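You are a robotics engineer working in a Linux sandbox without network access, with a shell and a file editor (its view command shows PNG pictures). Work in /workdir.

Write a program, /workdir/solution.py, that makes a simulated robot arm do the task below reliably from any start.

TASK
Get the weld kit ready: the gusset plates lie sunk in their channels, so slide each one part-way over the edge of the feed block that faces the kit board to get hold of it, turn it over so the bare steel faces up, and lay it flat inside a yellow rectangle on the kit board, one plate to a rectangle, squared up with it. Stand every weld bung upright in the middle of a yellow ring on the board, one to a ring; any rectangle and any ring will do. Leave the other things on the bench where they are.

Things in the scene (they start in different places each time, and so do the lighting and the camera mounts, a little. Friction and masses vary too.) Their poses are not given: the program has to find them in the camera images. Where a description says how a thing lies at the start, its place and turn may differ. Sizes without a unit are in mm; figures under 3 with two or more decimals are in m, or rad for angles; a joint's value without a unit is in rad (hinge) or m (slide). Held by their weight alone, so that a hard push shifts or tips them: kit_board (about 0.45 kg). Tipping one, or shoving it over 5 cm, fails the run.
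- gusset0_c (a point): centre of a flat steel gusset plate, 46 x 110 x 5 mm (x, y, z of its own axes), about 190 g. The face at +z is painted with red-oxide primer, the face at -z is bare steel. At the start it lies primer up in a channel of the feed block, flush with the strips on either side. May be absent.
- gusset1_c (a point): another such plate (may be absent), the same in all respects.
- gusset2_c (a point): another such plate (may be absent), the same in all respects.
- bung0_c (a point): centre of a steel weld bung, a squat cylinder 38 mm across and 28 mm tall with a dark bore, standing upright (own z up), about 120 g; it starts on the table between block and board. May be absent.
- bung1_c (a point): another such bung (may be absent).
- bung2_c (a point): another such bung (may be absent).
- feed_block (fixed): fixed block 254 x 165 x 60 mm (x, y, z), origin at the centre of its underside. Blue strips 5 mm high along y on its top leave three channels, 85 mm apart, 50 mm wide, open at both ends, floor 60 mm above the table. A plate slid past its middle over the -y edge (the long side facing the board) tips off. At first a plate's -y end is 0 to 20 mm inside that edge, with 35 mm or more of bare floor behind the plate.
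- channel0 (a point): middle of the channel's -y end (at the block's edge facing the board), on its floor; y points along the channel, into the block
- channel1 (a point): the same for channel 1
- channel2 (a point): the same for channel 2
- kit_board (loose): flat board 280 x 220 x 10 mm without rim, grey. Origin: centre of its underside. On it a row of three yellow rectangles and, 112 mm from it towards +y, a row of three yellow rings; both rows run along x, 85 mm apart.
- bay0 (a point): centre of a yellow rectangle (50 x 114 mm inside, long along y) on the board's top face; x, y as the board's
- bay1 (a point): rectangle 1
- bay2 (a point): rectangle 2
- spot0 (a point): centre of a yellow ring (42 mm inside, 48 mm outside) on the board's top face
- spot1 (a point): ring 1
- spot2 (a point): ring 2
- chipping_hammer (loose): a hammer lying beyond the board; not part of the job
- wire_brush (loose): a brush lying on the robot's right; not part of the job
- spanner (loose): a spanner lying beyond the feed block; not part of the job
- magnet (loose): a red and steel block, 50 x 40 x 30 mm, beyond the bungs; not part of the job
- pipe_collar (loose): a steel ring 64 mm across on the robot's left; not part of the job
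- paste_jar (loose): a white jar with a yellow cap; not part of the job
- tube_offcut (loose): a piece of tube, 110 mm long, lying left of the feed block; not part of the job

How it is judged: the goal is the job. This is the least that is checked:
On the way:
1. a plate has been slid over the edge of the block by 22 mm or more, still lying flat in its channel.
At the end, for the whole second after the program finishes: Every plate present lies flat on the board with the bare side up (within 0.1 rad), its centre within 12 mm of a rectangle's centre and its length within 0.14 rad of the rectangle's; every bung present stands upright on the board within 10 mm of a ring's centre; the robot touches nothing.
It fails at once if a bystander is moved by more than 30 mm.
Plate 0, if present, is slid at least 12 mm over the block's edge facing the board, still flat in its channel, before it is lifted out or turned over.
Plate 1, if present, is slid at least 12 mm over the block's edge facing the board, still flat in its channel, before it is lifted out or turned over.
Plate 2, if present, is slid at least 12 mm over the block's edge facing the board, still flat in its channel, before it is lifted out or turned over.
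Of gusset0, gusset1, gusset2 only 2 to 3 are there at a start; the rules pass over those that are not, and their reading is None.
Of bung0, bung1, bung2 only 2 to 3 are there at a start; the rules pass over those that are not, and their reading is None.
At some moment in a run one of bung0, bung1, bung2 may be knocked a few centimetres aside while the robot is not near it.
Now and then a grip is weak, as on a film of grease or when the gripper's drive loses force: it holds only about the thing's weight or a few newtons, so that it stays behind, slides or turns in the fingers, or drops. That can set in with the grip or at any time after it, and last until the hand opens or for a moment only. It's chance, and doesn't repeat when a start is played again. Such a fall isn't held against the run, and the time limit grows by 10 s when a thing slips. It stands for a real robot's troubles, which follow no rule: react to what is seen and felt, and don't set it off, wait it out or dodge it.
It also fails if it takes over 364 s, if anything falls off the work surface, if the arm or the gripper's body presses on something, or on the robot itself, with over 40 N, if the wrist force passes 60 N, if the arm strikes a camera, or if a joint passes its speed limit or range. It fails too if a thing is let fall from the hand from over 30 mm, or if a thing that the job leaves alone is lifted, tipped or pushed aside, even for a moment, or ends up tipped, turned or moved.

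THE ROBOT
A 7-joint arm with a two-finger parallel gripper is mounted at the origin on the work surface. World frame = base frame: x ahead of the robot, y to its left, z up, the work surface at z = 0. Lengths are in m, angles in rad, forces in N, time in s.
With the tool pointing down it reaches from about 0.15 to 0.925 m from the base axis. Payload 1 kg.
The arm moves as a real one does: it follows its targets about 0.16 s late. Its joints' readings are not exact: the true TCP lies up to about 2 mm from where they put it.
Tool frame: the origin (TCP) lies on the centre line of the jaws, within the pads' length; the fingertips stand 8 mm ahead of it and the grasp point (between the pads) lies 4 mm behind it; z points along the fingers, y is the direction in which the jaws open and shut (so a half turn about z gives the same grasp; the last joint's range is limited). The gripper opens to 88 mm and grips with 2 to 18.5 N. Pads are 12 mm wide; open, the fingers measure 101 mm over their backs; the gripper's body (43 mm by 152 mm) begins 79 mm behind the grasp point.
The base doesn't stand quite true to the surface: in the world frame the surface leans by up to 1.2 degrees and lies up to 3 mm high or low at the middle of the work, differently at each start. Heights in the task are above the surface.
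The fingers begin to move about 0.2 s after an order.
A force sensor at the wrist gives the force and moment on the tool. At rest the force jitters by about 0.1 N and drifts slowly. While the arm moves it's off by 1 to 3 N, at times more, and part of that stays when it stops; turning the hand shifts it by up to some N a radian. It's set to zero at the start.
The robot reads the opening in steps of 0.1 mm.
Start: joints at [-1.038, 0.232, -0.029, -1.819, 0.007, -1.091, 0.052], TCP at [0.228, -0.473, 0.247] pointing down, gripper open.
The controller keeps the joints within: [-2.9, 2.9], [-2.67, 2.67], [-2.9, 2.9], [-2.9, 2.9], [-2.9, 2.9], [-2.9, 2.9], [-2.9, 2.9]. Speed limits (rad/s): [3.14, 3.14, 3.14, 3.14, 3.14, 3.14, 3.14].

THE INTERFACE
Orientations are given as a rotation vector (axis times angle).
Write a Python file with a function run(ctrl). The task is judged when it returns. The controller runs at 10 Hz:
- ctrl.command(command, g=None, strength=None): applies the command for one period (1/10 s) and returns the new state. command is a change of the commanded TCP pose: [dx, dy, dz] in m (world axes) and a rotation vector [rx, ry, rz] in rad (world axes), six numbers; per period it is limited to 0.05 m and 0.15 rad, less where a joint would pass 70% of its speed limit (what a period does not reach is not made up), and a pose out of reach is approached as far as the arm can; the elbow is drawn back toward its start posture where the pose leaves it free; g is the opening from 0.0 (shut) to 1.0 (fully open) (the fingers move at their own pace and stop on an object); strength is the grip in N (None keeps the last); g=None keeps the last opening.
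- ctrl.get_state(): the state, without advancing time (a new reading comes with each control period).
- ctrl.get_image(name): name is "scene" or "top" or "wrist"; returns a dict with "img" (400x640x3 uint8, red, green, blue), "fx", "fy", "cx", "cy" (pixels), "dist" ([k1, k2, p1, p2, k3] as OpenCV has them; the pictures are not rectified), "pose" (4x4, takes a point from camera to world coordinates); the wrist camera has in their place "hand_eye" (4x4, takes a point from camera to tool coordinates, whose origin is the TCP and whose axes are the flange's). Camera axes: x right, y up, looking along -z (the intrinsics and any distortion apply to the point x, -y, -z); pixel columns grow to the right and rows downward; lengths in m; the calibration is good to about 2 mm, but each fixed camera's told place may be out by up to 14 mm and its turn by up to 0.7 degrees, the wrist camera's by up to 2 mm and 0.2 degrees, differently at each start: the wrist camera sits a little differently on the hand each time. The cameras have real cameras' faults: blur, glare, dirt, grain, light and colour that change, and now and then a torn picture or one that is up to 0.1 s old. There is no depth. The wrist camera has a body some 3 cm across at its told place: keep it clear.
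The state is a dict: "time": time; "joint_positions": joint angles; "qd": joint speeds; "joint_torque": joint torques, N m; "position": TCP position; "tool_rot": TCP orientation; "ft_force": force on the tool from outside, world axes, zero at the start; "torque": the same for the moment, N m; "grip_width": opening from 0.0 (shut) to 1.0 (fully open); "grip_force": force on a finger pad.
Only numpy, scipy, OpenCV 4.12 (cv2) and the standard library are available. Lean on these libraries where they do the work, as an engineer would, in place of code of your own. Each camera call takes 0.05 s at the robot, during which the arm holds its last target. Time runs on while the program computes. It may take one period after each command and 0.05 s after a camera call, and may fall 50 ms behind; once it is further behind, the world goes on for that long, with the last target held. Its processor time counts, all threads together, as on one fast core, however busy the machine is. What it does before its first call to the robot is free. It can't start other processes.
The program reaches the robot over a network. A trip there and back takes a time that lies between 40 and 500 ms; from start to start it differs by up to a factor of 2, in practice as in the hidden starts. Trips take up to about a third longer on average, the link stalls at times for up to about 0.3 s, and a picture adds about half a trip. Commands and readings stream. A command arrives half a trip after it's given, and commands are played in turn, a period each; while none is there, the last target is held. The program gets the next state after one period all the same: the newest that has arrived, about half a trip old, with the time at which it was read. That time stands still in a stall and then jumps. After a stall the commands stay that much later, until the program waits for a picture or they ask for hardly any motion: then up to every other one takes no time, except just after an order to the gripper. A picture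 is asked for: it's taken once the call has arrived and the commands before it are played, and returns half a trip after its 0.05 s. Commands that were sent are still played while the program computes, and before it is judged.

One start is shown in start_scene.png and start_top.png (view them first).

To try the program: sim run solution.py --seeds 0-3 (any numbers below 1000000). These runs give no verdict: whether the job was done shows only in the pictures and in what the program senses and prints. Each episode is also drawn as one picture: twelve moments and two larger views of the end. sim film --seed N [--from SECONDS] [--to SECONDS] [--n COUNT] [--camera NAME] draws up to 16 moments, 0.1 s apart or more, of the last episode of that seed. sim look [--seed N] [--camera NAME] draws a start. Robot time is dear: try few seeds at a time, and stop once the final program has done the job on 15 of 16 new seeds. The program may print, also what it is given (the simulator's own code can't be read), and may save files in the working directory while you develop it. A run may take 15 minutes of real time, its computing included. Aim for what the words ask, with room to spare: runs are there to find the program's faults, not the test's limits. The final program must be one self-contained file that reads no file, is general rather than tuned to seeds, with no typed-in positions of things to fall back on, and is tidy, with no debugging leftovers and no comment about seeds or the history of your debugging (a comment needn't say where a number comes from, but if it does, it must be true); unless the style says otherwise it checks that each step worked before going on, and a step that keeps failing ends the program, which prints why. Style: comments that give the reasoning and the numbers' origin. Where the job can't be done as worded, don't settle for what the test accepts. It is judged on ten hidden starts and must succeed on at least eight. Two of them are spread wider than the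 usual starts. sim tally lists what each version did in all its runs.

```bash
cd /workdir; ls -la; sim --help; sim run --help; sim look --help; sim film --help; nproc; python3 -V
```

View /workdir/start_scene.png

View /workdir/start_top.png

```text
total 628
drwxr-xr-x  3 agent agent   4096 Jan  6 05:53 .
drwxr-xr-x 23 root  root    4096 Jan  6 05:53 ..
drwxr-xr-x  2 agent agent   4096 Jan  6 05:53 pics
-rw-r--r--  1 agent agent 387802 Jan  1  1970 start_scene.png
-rw-r--r--  1 agent agent 238824 Jan  1  1970 start_top.png
usage: sim [-h] {run,look,film,tally} ...

positional arguments:
  {run,look,film,tally}

options:
  -h, --help            show this help message and exit
usage: sim run [-h] [--seeds SEEDS] [--film] program

positional arguments:
  program

options:
  -h, --help     show this help message and exit
  --seeds SEEDS
  --film
usage: sim look [-h] [--seed SEED] [--camera CAMERA]

options:
  -h, --help       show this help message and exit
  --seed SEED
  --camera CAMERA
usage: sim film [-h] [--seed SEED] [--from START] [--to STOP] [--n N]
                [--camera CAMERA]

options:
  -h, --help       show this help message and exit
  --seed SEED
  --from START
  --to STOP
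  --n N
  --camera CAMERA
4
Python 3.13.15
```

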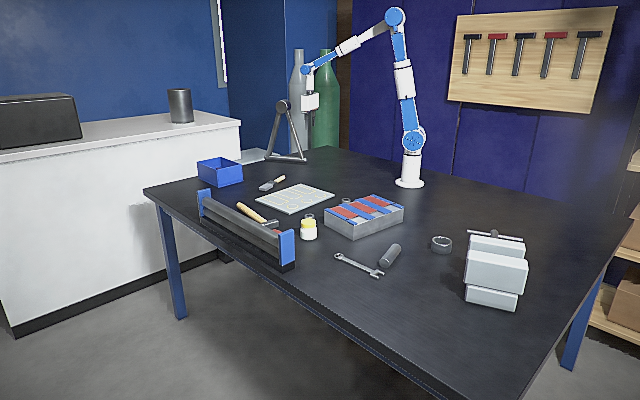

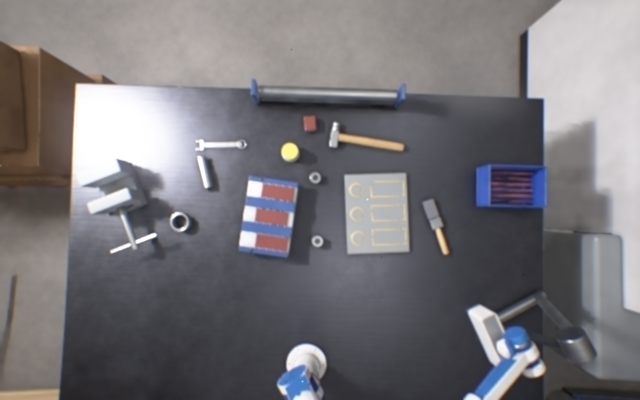

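```bash
cd /workdir; mkdir -p d; cat > p0.py <<'E'
import numpy as np, cv2, pickle
def run(ctrl):
    np.set_printoptions(precision=4,suppress=True)
    s=ctrl.get_state(); print(s)
    for n in ['scene','top','wrist']:
        im=ctrl.get_image(n); print(n,{k:v for k,v in im.items() if k!='img'}, ctrl.get_state()['time'])
        cv2.imwrite(f'd/{n}.png',im['img'][...,::-1])
E
sim run p0.py --seeds 0; for s in 1 2 3 4 5 6; do sim look --seed $s --camera top; done; sim look --seed 0 --camera wrist; ls pics d
```

```text
seed 0: ran (2.63 s)
  peaks (forces smoothed over 0.04 s; joint_speed as a share of its limit): {'wrist_N': 0.01, 'joint_speed': 0.0}
  printed:
    {'time': 0.0, 'joint_positions': array([-1.0375,  0.2315, -0.0286, -1.8203,  0.0076, -1.0911,  0.0521]), 'qd': array([-0.0007, -0.0005, -0.0005,  0.    ,  0.0005,  0.0008, -0.    ]), 'joint_torque': array([ -0.0955, -13.0364,  -0.3753,   5.8789,  -0.2307,   0.0356,
             0.0207]), 'position': array([ 0.2281, -0.4723,  0.2461]), 'tool_rot': array([-2.6603,  1.6697,  0.0015]), 'ft_force': array([0., 0., 0.]), 'torque': array([-0.0035, -0.0023, -0.0053]), 'grip_force': 0.0, 'grip_width': 1.0005447117566952}
    scene {'fx': 381.6388888888889, 'fy': 381.6388888888889, 'cx': 319.5, 'cy': 199.5, 'dist': array([0., 0., 0., 0., 0.]), 'pose': array([[-0.7032, -0.2634,  0.6605,  1.5573],
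           [ 0.7107, -0.2896,  0.6412,  0.9264],
           [ 0.0224,  0.9202,  0.3908,  0.6449],
           [ 0.    ,  0.    ,  0.    ,  1.    ]])} 0.2667
    top {'fx': 355.4888888888889, 'fy': 355.4888888888889, 'cx': 319.5, 'cy': 199.5, 'dist': array([-0.05,  0.06,  0.  ,  0.  ,  0.  ]), 'pose': array([[ 0.0054,  0.9983, -0.0588,  0.5219],
           [-0.9999,  0.0047, -0.013 , -0.0403],
           [-0.0127,  0.0589,  0.9982,  1.2639],
           [ 0.    ,  0.    ,  0.    ,  1.    ]])} 0.7667
    wrist {'fx': 344.15, 'fy': 344.16, 'cx': 319.5, 'cy': 199.5, 'dist': array([-0.1849,  0.02  ,  0.    ,  0.    ,  0.    ]), 'hand_eye': array([[ 0.001 ,  0.9524,  0.3049,  0.0826],
           [ 1.    , -0.0009, -0.0006, -0.0102],
           [-0.0003,  0.3049, -0.9524, -0.1402],
           [ 0.    ,  0.    ,  0.    ,  1.    ]])} 1.1667
1 run
picture: /workdir/pics/look_1.png
picture: /workdir/pics/look_2.png
picture: /workdir/pics/look_3.png
picture: /workdir/pics/look_4.png
picture: /workdir/pics/look_5.png
picture: /workdir/pics/look_6.png
picture: /workdir/pics/look_7.png
d:
scene.png
top.png
wrist.png

pics:
look_1.png
look_2.png
look_3.png
look_4.png
look_5.png
look_6.png
look_7.png
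```

```bash
cd /workdir; python3 -c "
import cv2,numpy as np
ims=[cv2.imread(f'pics/look_{i}.png') for i in range(1,7)]
print(ims[0].shape)
ims=[cv2.resize(i[70:320,160:500],None,fx=2,fy=2,interpolation=cv2.INTER_CUBIC) for i in ims]
cv2.imwrite('d/m.png',np.vstack([np.hstack(ims[:3]),np.hstack(ims[3:])]))"
```

View /workdir/d/m.png

View /workdir/d/wrist.png

```text
(400, 640, 3)
```

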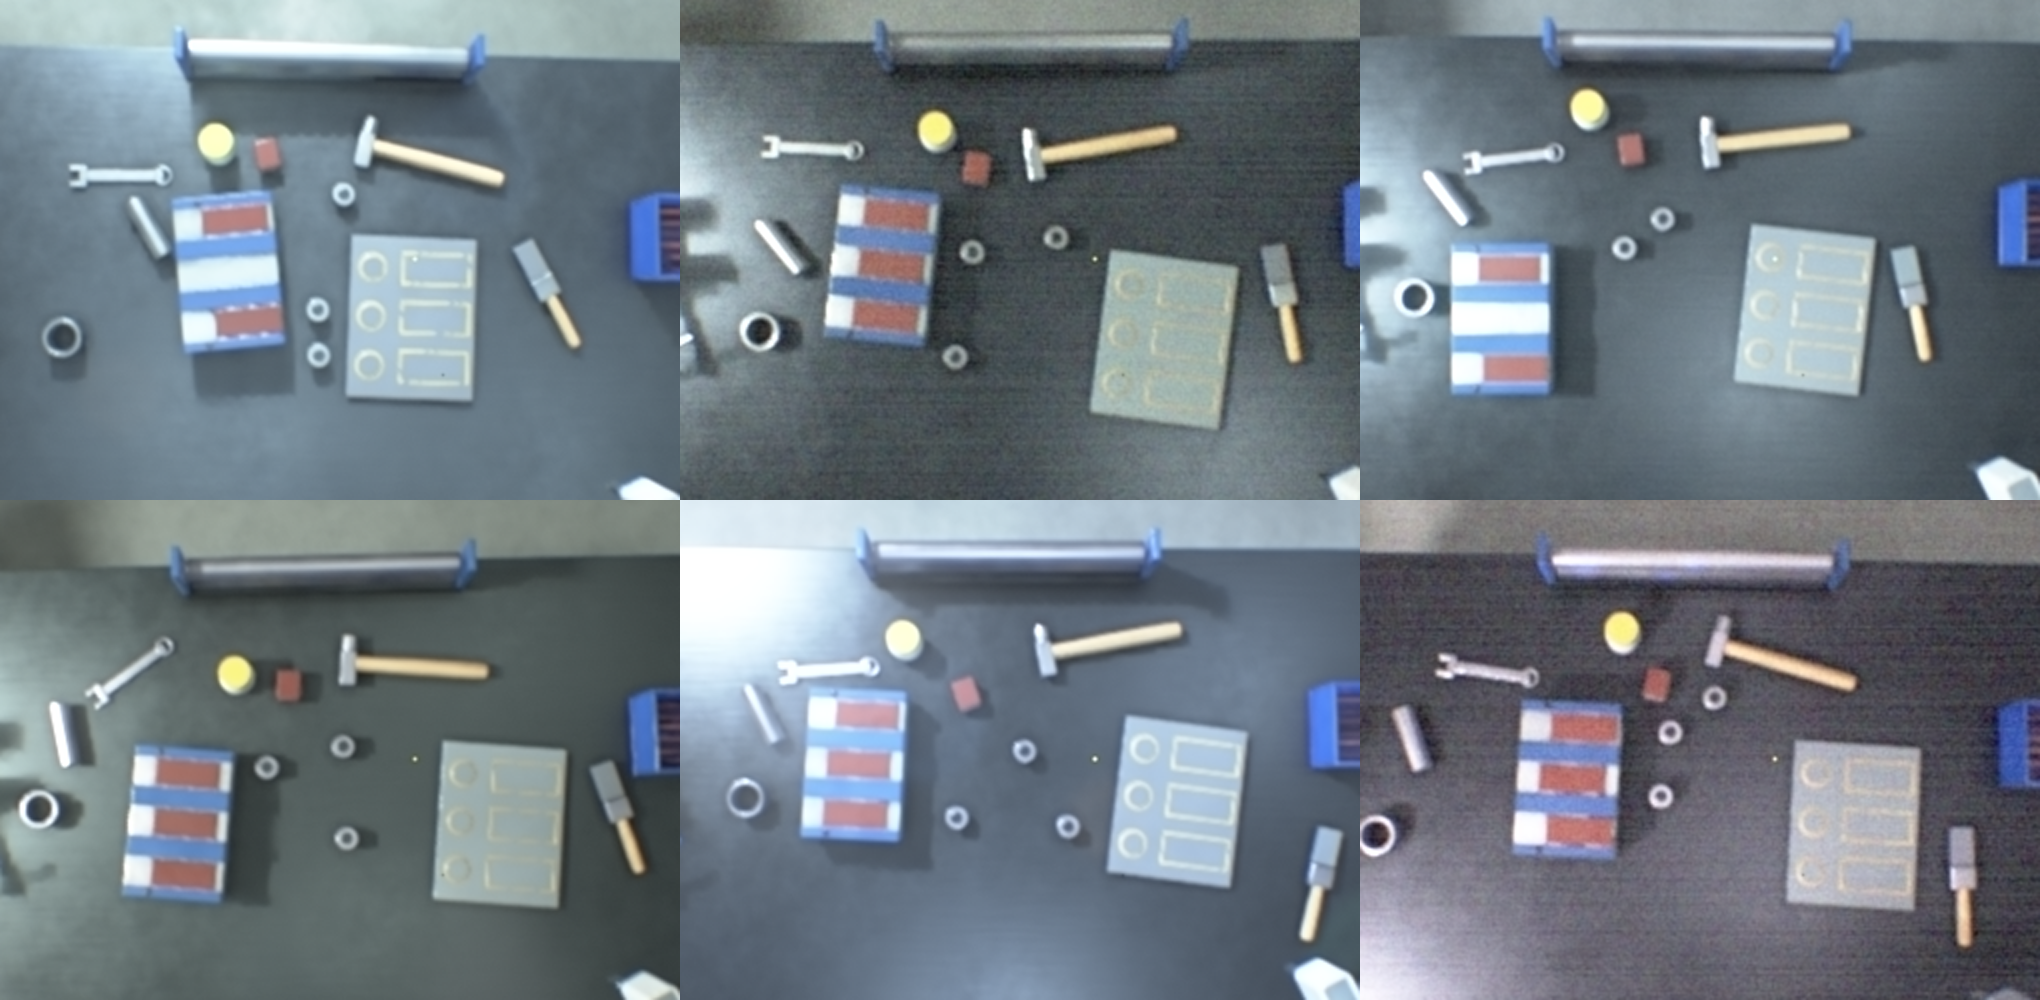

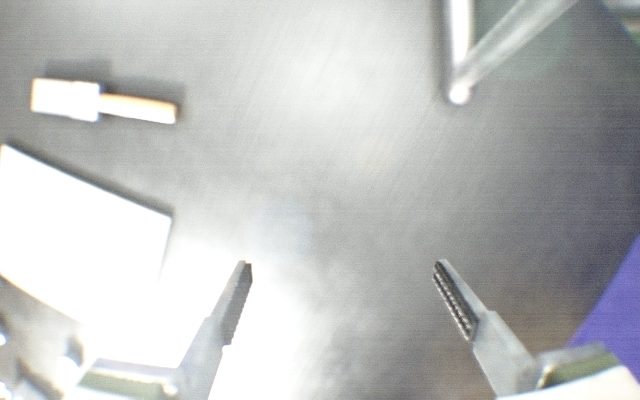

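```bash
cd /workdir; cat > base.py <<'E'
import numpy as np, cv2, pickle, os, time
from scipy.spatial.transform import Rotation as Rot
np.set_printoptions(precision=4,suppress=True,linewidth=160)
def down(yaw,tilt=0.):
    # tool x along heading yaw
    return Rot.from_euler('z',yaw)*Rot.from_euler('x',np.pi)*Rot.from_euler('y',tilt)
class Arm:
    def __init__(s,c):
        s.c=c; s.s=c.get_state(); s.p=s.s['position'].copy(); s.R=Rot.from_rotvec(s.s['tool_rot']); s.log=[]; s.ims=[]
    def step(s,p=None,R=None,g=None,f=None):
        p=s.p if p is None else np.array(p); R=s.R if R is None else R
        s.s=s.c.command(np.r_[p-s.p,(R*s.R.inv()).as_rotvec()],g,f); s.p=p; s.R=R
        s.log.append(dict(s.s,cp=p,cr=R.as_rotvec()))
    def wait(s,t,g=None,f=None):
        for i in range(round(t*10)): s.step(g=g,f=f); g=f=None
    def move(s,p,R=None,v=.25,w=.9):
        p=np.array(p,float);R=s.R if R is None else R; p0=s.p;R0=s.R; rv=(R*R0.inv()).as_rotvec()
        n=int(np.ceil(10*max(1.5*np.linalg.norm(p-p0)/v,1.5*np.linalg.norm(rv)/w,.3)))
        for i in range(1,n+1):
            u=i/n;u=u*u*(3-2*u); s.step(p0+u*(p-p0),Rot.from_rotvec(u*rv)*R0)
    def err(s): return s.s['position']-s.p,(Rot.from_rotvec(s.s['tool_rot'])*s.R.inv()).as_rotvec()
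    def snap(s,n='wrist'):
        im=s.c.get_image(n); im['state']=s.c.get_state(); im['name']=n; s.ims.append(im); return im
    def save(s,tag):
        i=0
        while os.path.exists(f'd/{tag}{i}.pk'): i+=1
        pickle.dump((s.log,s.ims),open(f'd/{tag}{i}.pk','wb'))
E
cat base.py > p1.py; cat >> p1.py <<'E'
def run(ctrl):
    a=Arm(ctrl); a.snap('top');a.snap('top');a.snap('scene')
    for p,y,t in [((.5,-.17,.22),-90,15),((.5,-.17,.13),-90,15),((.5,-.2,.13),-90,0),((.5,.0,.22),-90,15),((.5,0,.14),-90,0),((.5,.17,.22),-90,15),((.5,.14,.15),-90,0),((.5,.05,.17),-90,-45),((.5,-.2,.17),-90,50)]:
        a.move(p,down(np.radians(y),np.radians(t))); a.wait(.8); a.snap(); print(a.s['time'],*a.err(),a.s['joint_positions'],a.s['ft_force'])
    a.snap('scene');a.snap('top')
    a.save('s')
E
sim run p1.py --seeds 0-2
cat > mont.py <<'E'
import pickle,sys,cv2,numpy as np
def mont(ims,fn='d/m.png',nc=3):
    ims=list(ims)
    while len(ims)%nc: ims.append(0*ims[0])
    cv2.imwrite(fn,np.vstack([np.hstack(ims[i:i+nc]) for i in range(0,len(ims),nc)])[...,::-1])
if __name__=='__main__':
    log,ims=pickle.load(open(f'd/{sys.argv[1]}.pk','rb'))[:2]
    sel=eval(sys.argv[2]) if len(sys.argv)>2 else range(len(ims))
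    mont([cv2.putText(ims[i]['img'].copy(),f"{i} t={ims[i]['state']['time']:.1f}",(5,20),0,.6,(0,255,0),2) for i in sel if i<len(ims)],sys.argv[3] if len(sys.argv)>3 else 'd/m.png')
E
python3 mont.py s0 'range(2,14)';python3 mont.py s2 'range(3,12)' d/m2.png
```

View /workdir/d/m.png

View /workdir/d/m2.png

```text
seed 0: ran (26.44 s)
  peaks (forces smoothed over 0.04 s; joint_speed as a share of its limit): {'wrist_N': 0.56, 'joint_speed': 0.38}
  printed:
    4.5083 [-0.0002 -0.0007  0.0004] [-0.0014  0.0006 -0.0008] [-0.2064  0.2258  0.0814 -1.9373 -0.34   -0.9733  1.6358] [ 0.522  -0.3256 -0.5665]
    6.4083 [-0.0002 -0.0005  0.0005] [-0.0013  0.0002 -0.0001] [-0.1207  0.354  -0.02   -2.0142 -0.3683 -0.771   1.6968] [ 0.5802 -0.0317 -0.4272]
    8.1333 [0.0006 0.0003 0.0003] [-0.0007 -0.0002  0.0015] [-0.3635  0.3755  0.052  -1.9208 -0.0263 -0.8456  1.2716] [ 0.6584 -0.121  -0.3129]
    10.85 [ 0.0001 -0.0008  0.0011] [-0.0012 -0.0012 -0.0008] [ 0.1921  0.2263  0.0102 -1.9354 -0.3004 -1.0529  1.933 ] [ 0.3109 -0.2981 -0.3724]
    12.625 [ 0.0006 -0.0003  0.0009] [-0.001  -0.0009  0.0004] [ 0.0556  0.3075  0.0079 -1.9949 -0.0047 -0.8383  1.6366] [ 0.5525 -0.1463  0.1253]
    15.0833 [ 0.0001 -0.0008  0.0003] [-0.0015  0.0001 -0.0007] [ 0.4961  0.3133  0.0099 -1.8157 -0.2547 -1.1549  2.1972] [ 0.2646  0.0492 -0.2299]
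    16.8667 [0.0004 0.0001 0.0008] [-0.0009 -0.0006  0.0009] [ 0.3349  0.3258 -0.0019 -1.9401 -0.0006 -0.8754  1.9034] [ 0.5741 -0.0093 -0.1851]
    19.55 [0.0002 0.     0.0006] [-0.001  -0.0006  0.0008] [-0.353   0.4002  0.1321 -1.945   0.7895 -1.1581  0.8793] [ 0.3581 -0.3581  0.2899]
    23.65 [ 0.0004 -0.0003  0.0006] [-0.0005 -0.0008  0.0001] [ 0.3673  0.4972 -0.3841 -2.0601 -0.9472 -0.9061  2.3128] [ 0.3625 -0.8347 -0.8055]
seed 1: ran (26.46 s)
  peaks (forces smoothed over 0.04 s; joint_speed as a share of its limit): {'wrist_N': 0.5, 'joint_speed': 0.38}
  printed:
    4.475 [-0.0004 -0.0003  0.0004] [-0.0012  0.0007 -0.0008] [-0.2052  0.2255  0.0806 -1.9377 -0.3395 -0.9734  1.636 ] [-0.4017  0.2014  0.1164]
    6.3333 [-0.0005 -0.0001  0.0004] [-0.001   0.0004 -0.0001] [-0.1209  0.3535 -0.0191 -2.0151 -0.3685 -0.771   1.6977] [-0.7744  0.5473 -0.0243]
    8.0833 [0.0004 0.0008 0.0003] [-0.0004 -0.0003  0.0017] [-0.3629  0.3751  0.052  -1.9214 -0.0258 -0.8454  1.2716] [-0.1248 -0.1865  0.3356]
    10.7917 [-0.0001 -0.0004  0.0011] [-0.001  -0.0014 -0.0007] [ 0.1917  0.2257  0.0116 -1.9359 -0.3005 -1.0529  1.9339] [-0.1434  0.1144  0.3221]
    12.5917 [0.0004 0.0003 0.0008] [-0.0006 -0.0009  0.0008] [ 0.0563  0.3073  0.008  -1.9953 -0.0042 -0.8381  1.6369] [-0.1246  0.4736  0.3939]
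    15.125 [-0.     -0.0004  0.0003] [-0.0012  0.     -0.0007] [ 0.4972  0.3134  0.0094 -1.8157 -0.2543 -1.1549  2.1975] [-0.3497 -0.0133  0.3152]
    16.85 [0.0003 0.0004 0.0008] [-0.0008 -0.0007  0.0007] [ 0.3355  0.3255 -0.0018 -1.9404 -0.0005 -0.8753  1.9041] [-0.4505 -0.043   0.0526]
    19.55 [-0.      0.0004  0.0006] [-0.0006 -0.0007  0.0009] [-0.3528  0.3999  0.1324 -1.9457  0.79   -1.1577  0.8791] [-0.0873 -0.1925 -0.9486]
    23.6583 [ 0.0001 -0.      0.0006] [-0.0007 -0.0005  0.0001] [ 0.3679  0.497  -0.3839 -2.0607 -0.9471 -0.9067  2.3134] [-0.1769  0.4184  0.4802]
seed 2: ran (26.76 s)
  peaks (forces smoothed over 0.04 s; joint_speed as a share of its limit): {'wrist_N': 0.55, 'joint_speed': 0.38}
  printed:
    4.475 [-0.0002 -0.0007  0.0005] [-0.0014  0.0005 -0.0008] [-0.208   0.2256  0.0832 -1.9376 -0.3405 -0.9733  1.6363] [-0.0915 -0.0613  0.3664]
    6.425 [-0.0003 -0.0005  0.0004] [-0.0013  0.0004 -0.0001] [-0.1202  0.3541 -0.0206 -2.0142 -0.368  -0.771   1.6966] [ 0.1447 -0.4283 -0.0609]
    8.1667 [0.0005 0.0003 0.0003] [-0.0009 -0.0003  0.0014] [-0.3638  0.3753  0.0525 -1.9209 -0.0267 -0.8454  1.2721] [ 0.1155 -0.5127  0.0947]
    10.9 [ 0.0001 -0.0008  0.0011] [-0.0012 -0.0013 -0.0007] [ 0.1925  0.2262  0.0099 -1.9353 -0.3003 -1.053   1.9328] [ 0.0948 -0.277   0.1841]
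    12.6167 [ 0.0006 -0.0007  0.001 ] [-0.0019 -0.0009 -0.0004] [ 0.0551  0.3072  0.0079 -1.995  -0.0058 -0.8386  1.6378] [ 0.1617 -0.4284  0.1408]
    15.2 [ 0.0001 -0.0008  0.0004] [-0.0015  0.0001 -0.0007] [ 0.4971  0.3135  0.0086 -1.8154 -0.2543 -1.1549  2.1968] [-0.1756  0.1045 -0.002 ]
    16.9583 [0.0005 0.     0.0009] [-0.0011 -0.0008  0.0008] [ 0.3349  0.3256 -0.0019 -1.94   -0.0009 -0.8755  1.9037] [-0.2067 -0.1807  0.0313]
    19.7083 [0.0001 0.     0.0006] [-0.0012 -0.0006  0.0008] [-0.3523  0.4001  0.1313 -1.945   0.7896 -1.1582  0.8793] [-0.2066 -0.4443 -0.1865]
    23.8083 [ 0.0003 -0.0004  0.0006] [-0.0008 -0.0006  0.    ] [ 0.3675  0.4974 -0.3844 -2.0602 -0.9473 -0.9061  2.313 ] [-0.5108 -0.2349  0.4922]
seed 0 drawn, picture: /workdir/pics/film_4_0.png
seed 1 drawn, picture: /workdir/pics/film_4_1.png
seed 2 drawn, picture: /workdir/pics/film_4_2.png
3 run
```

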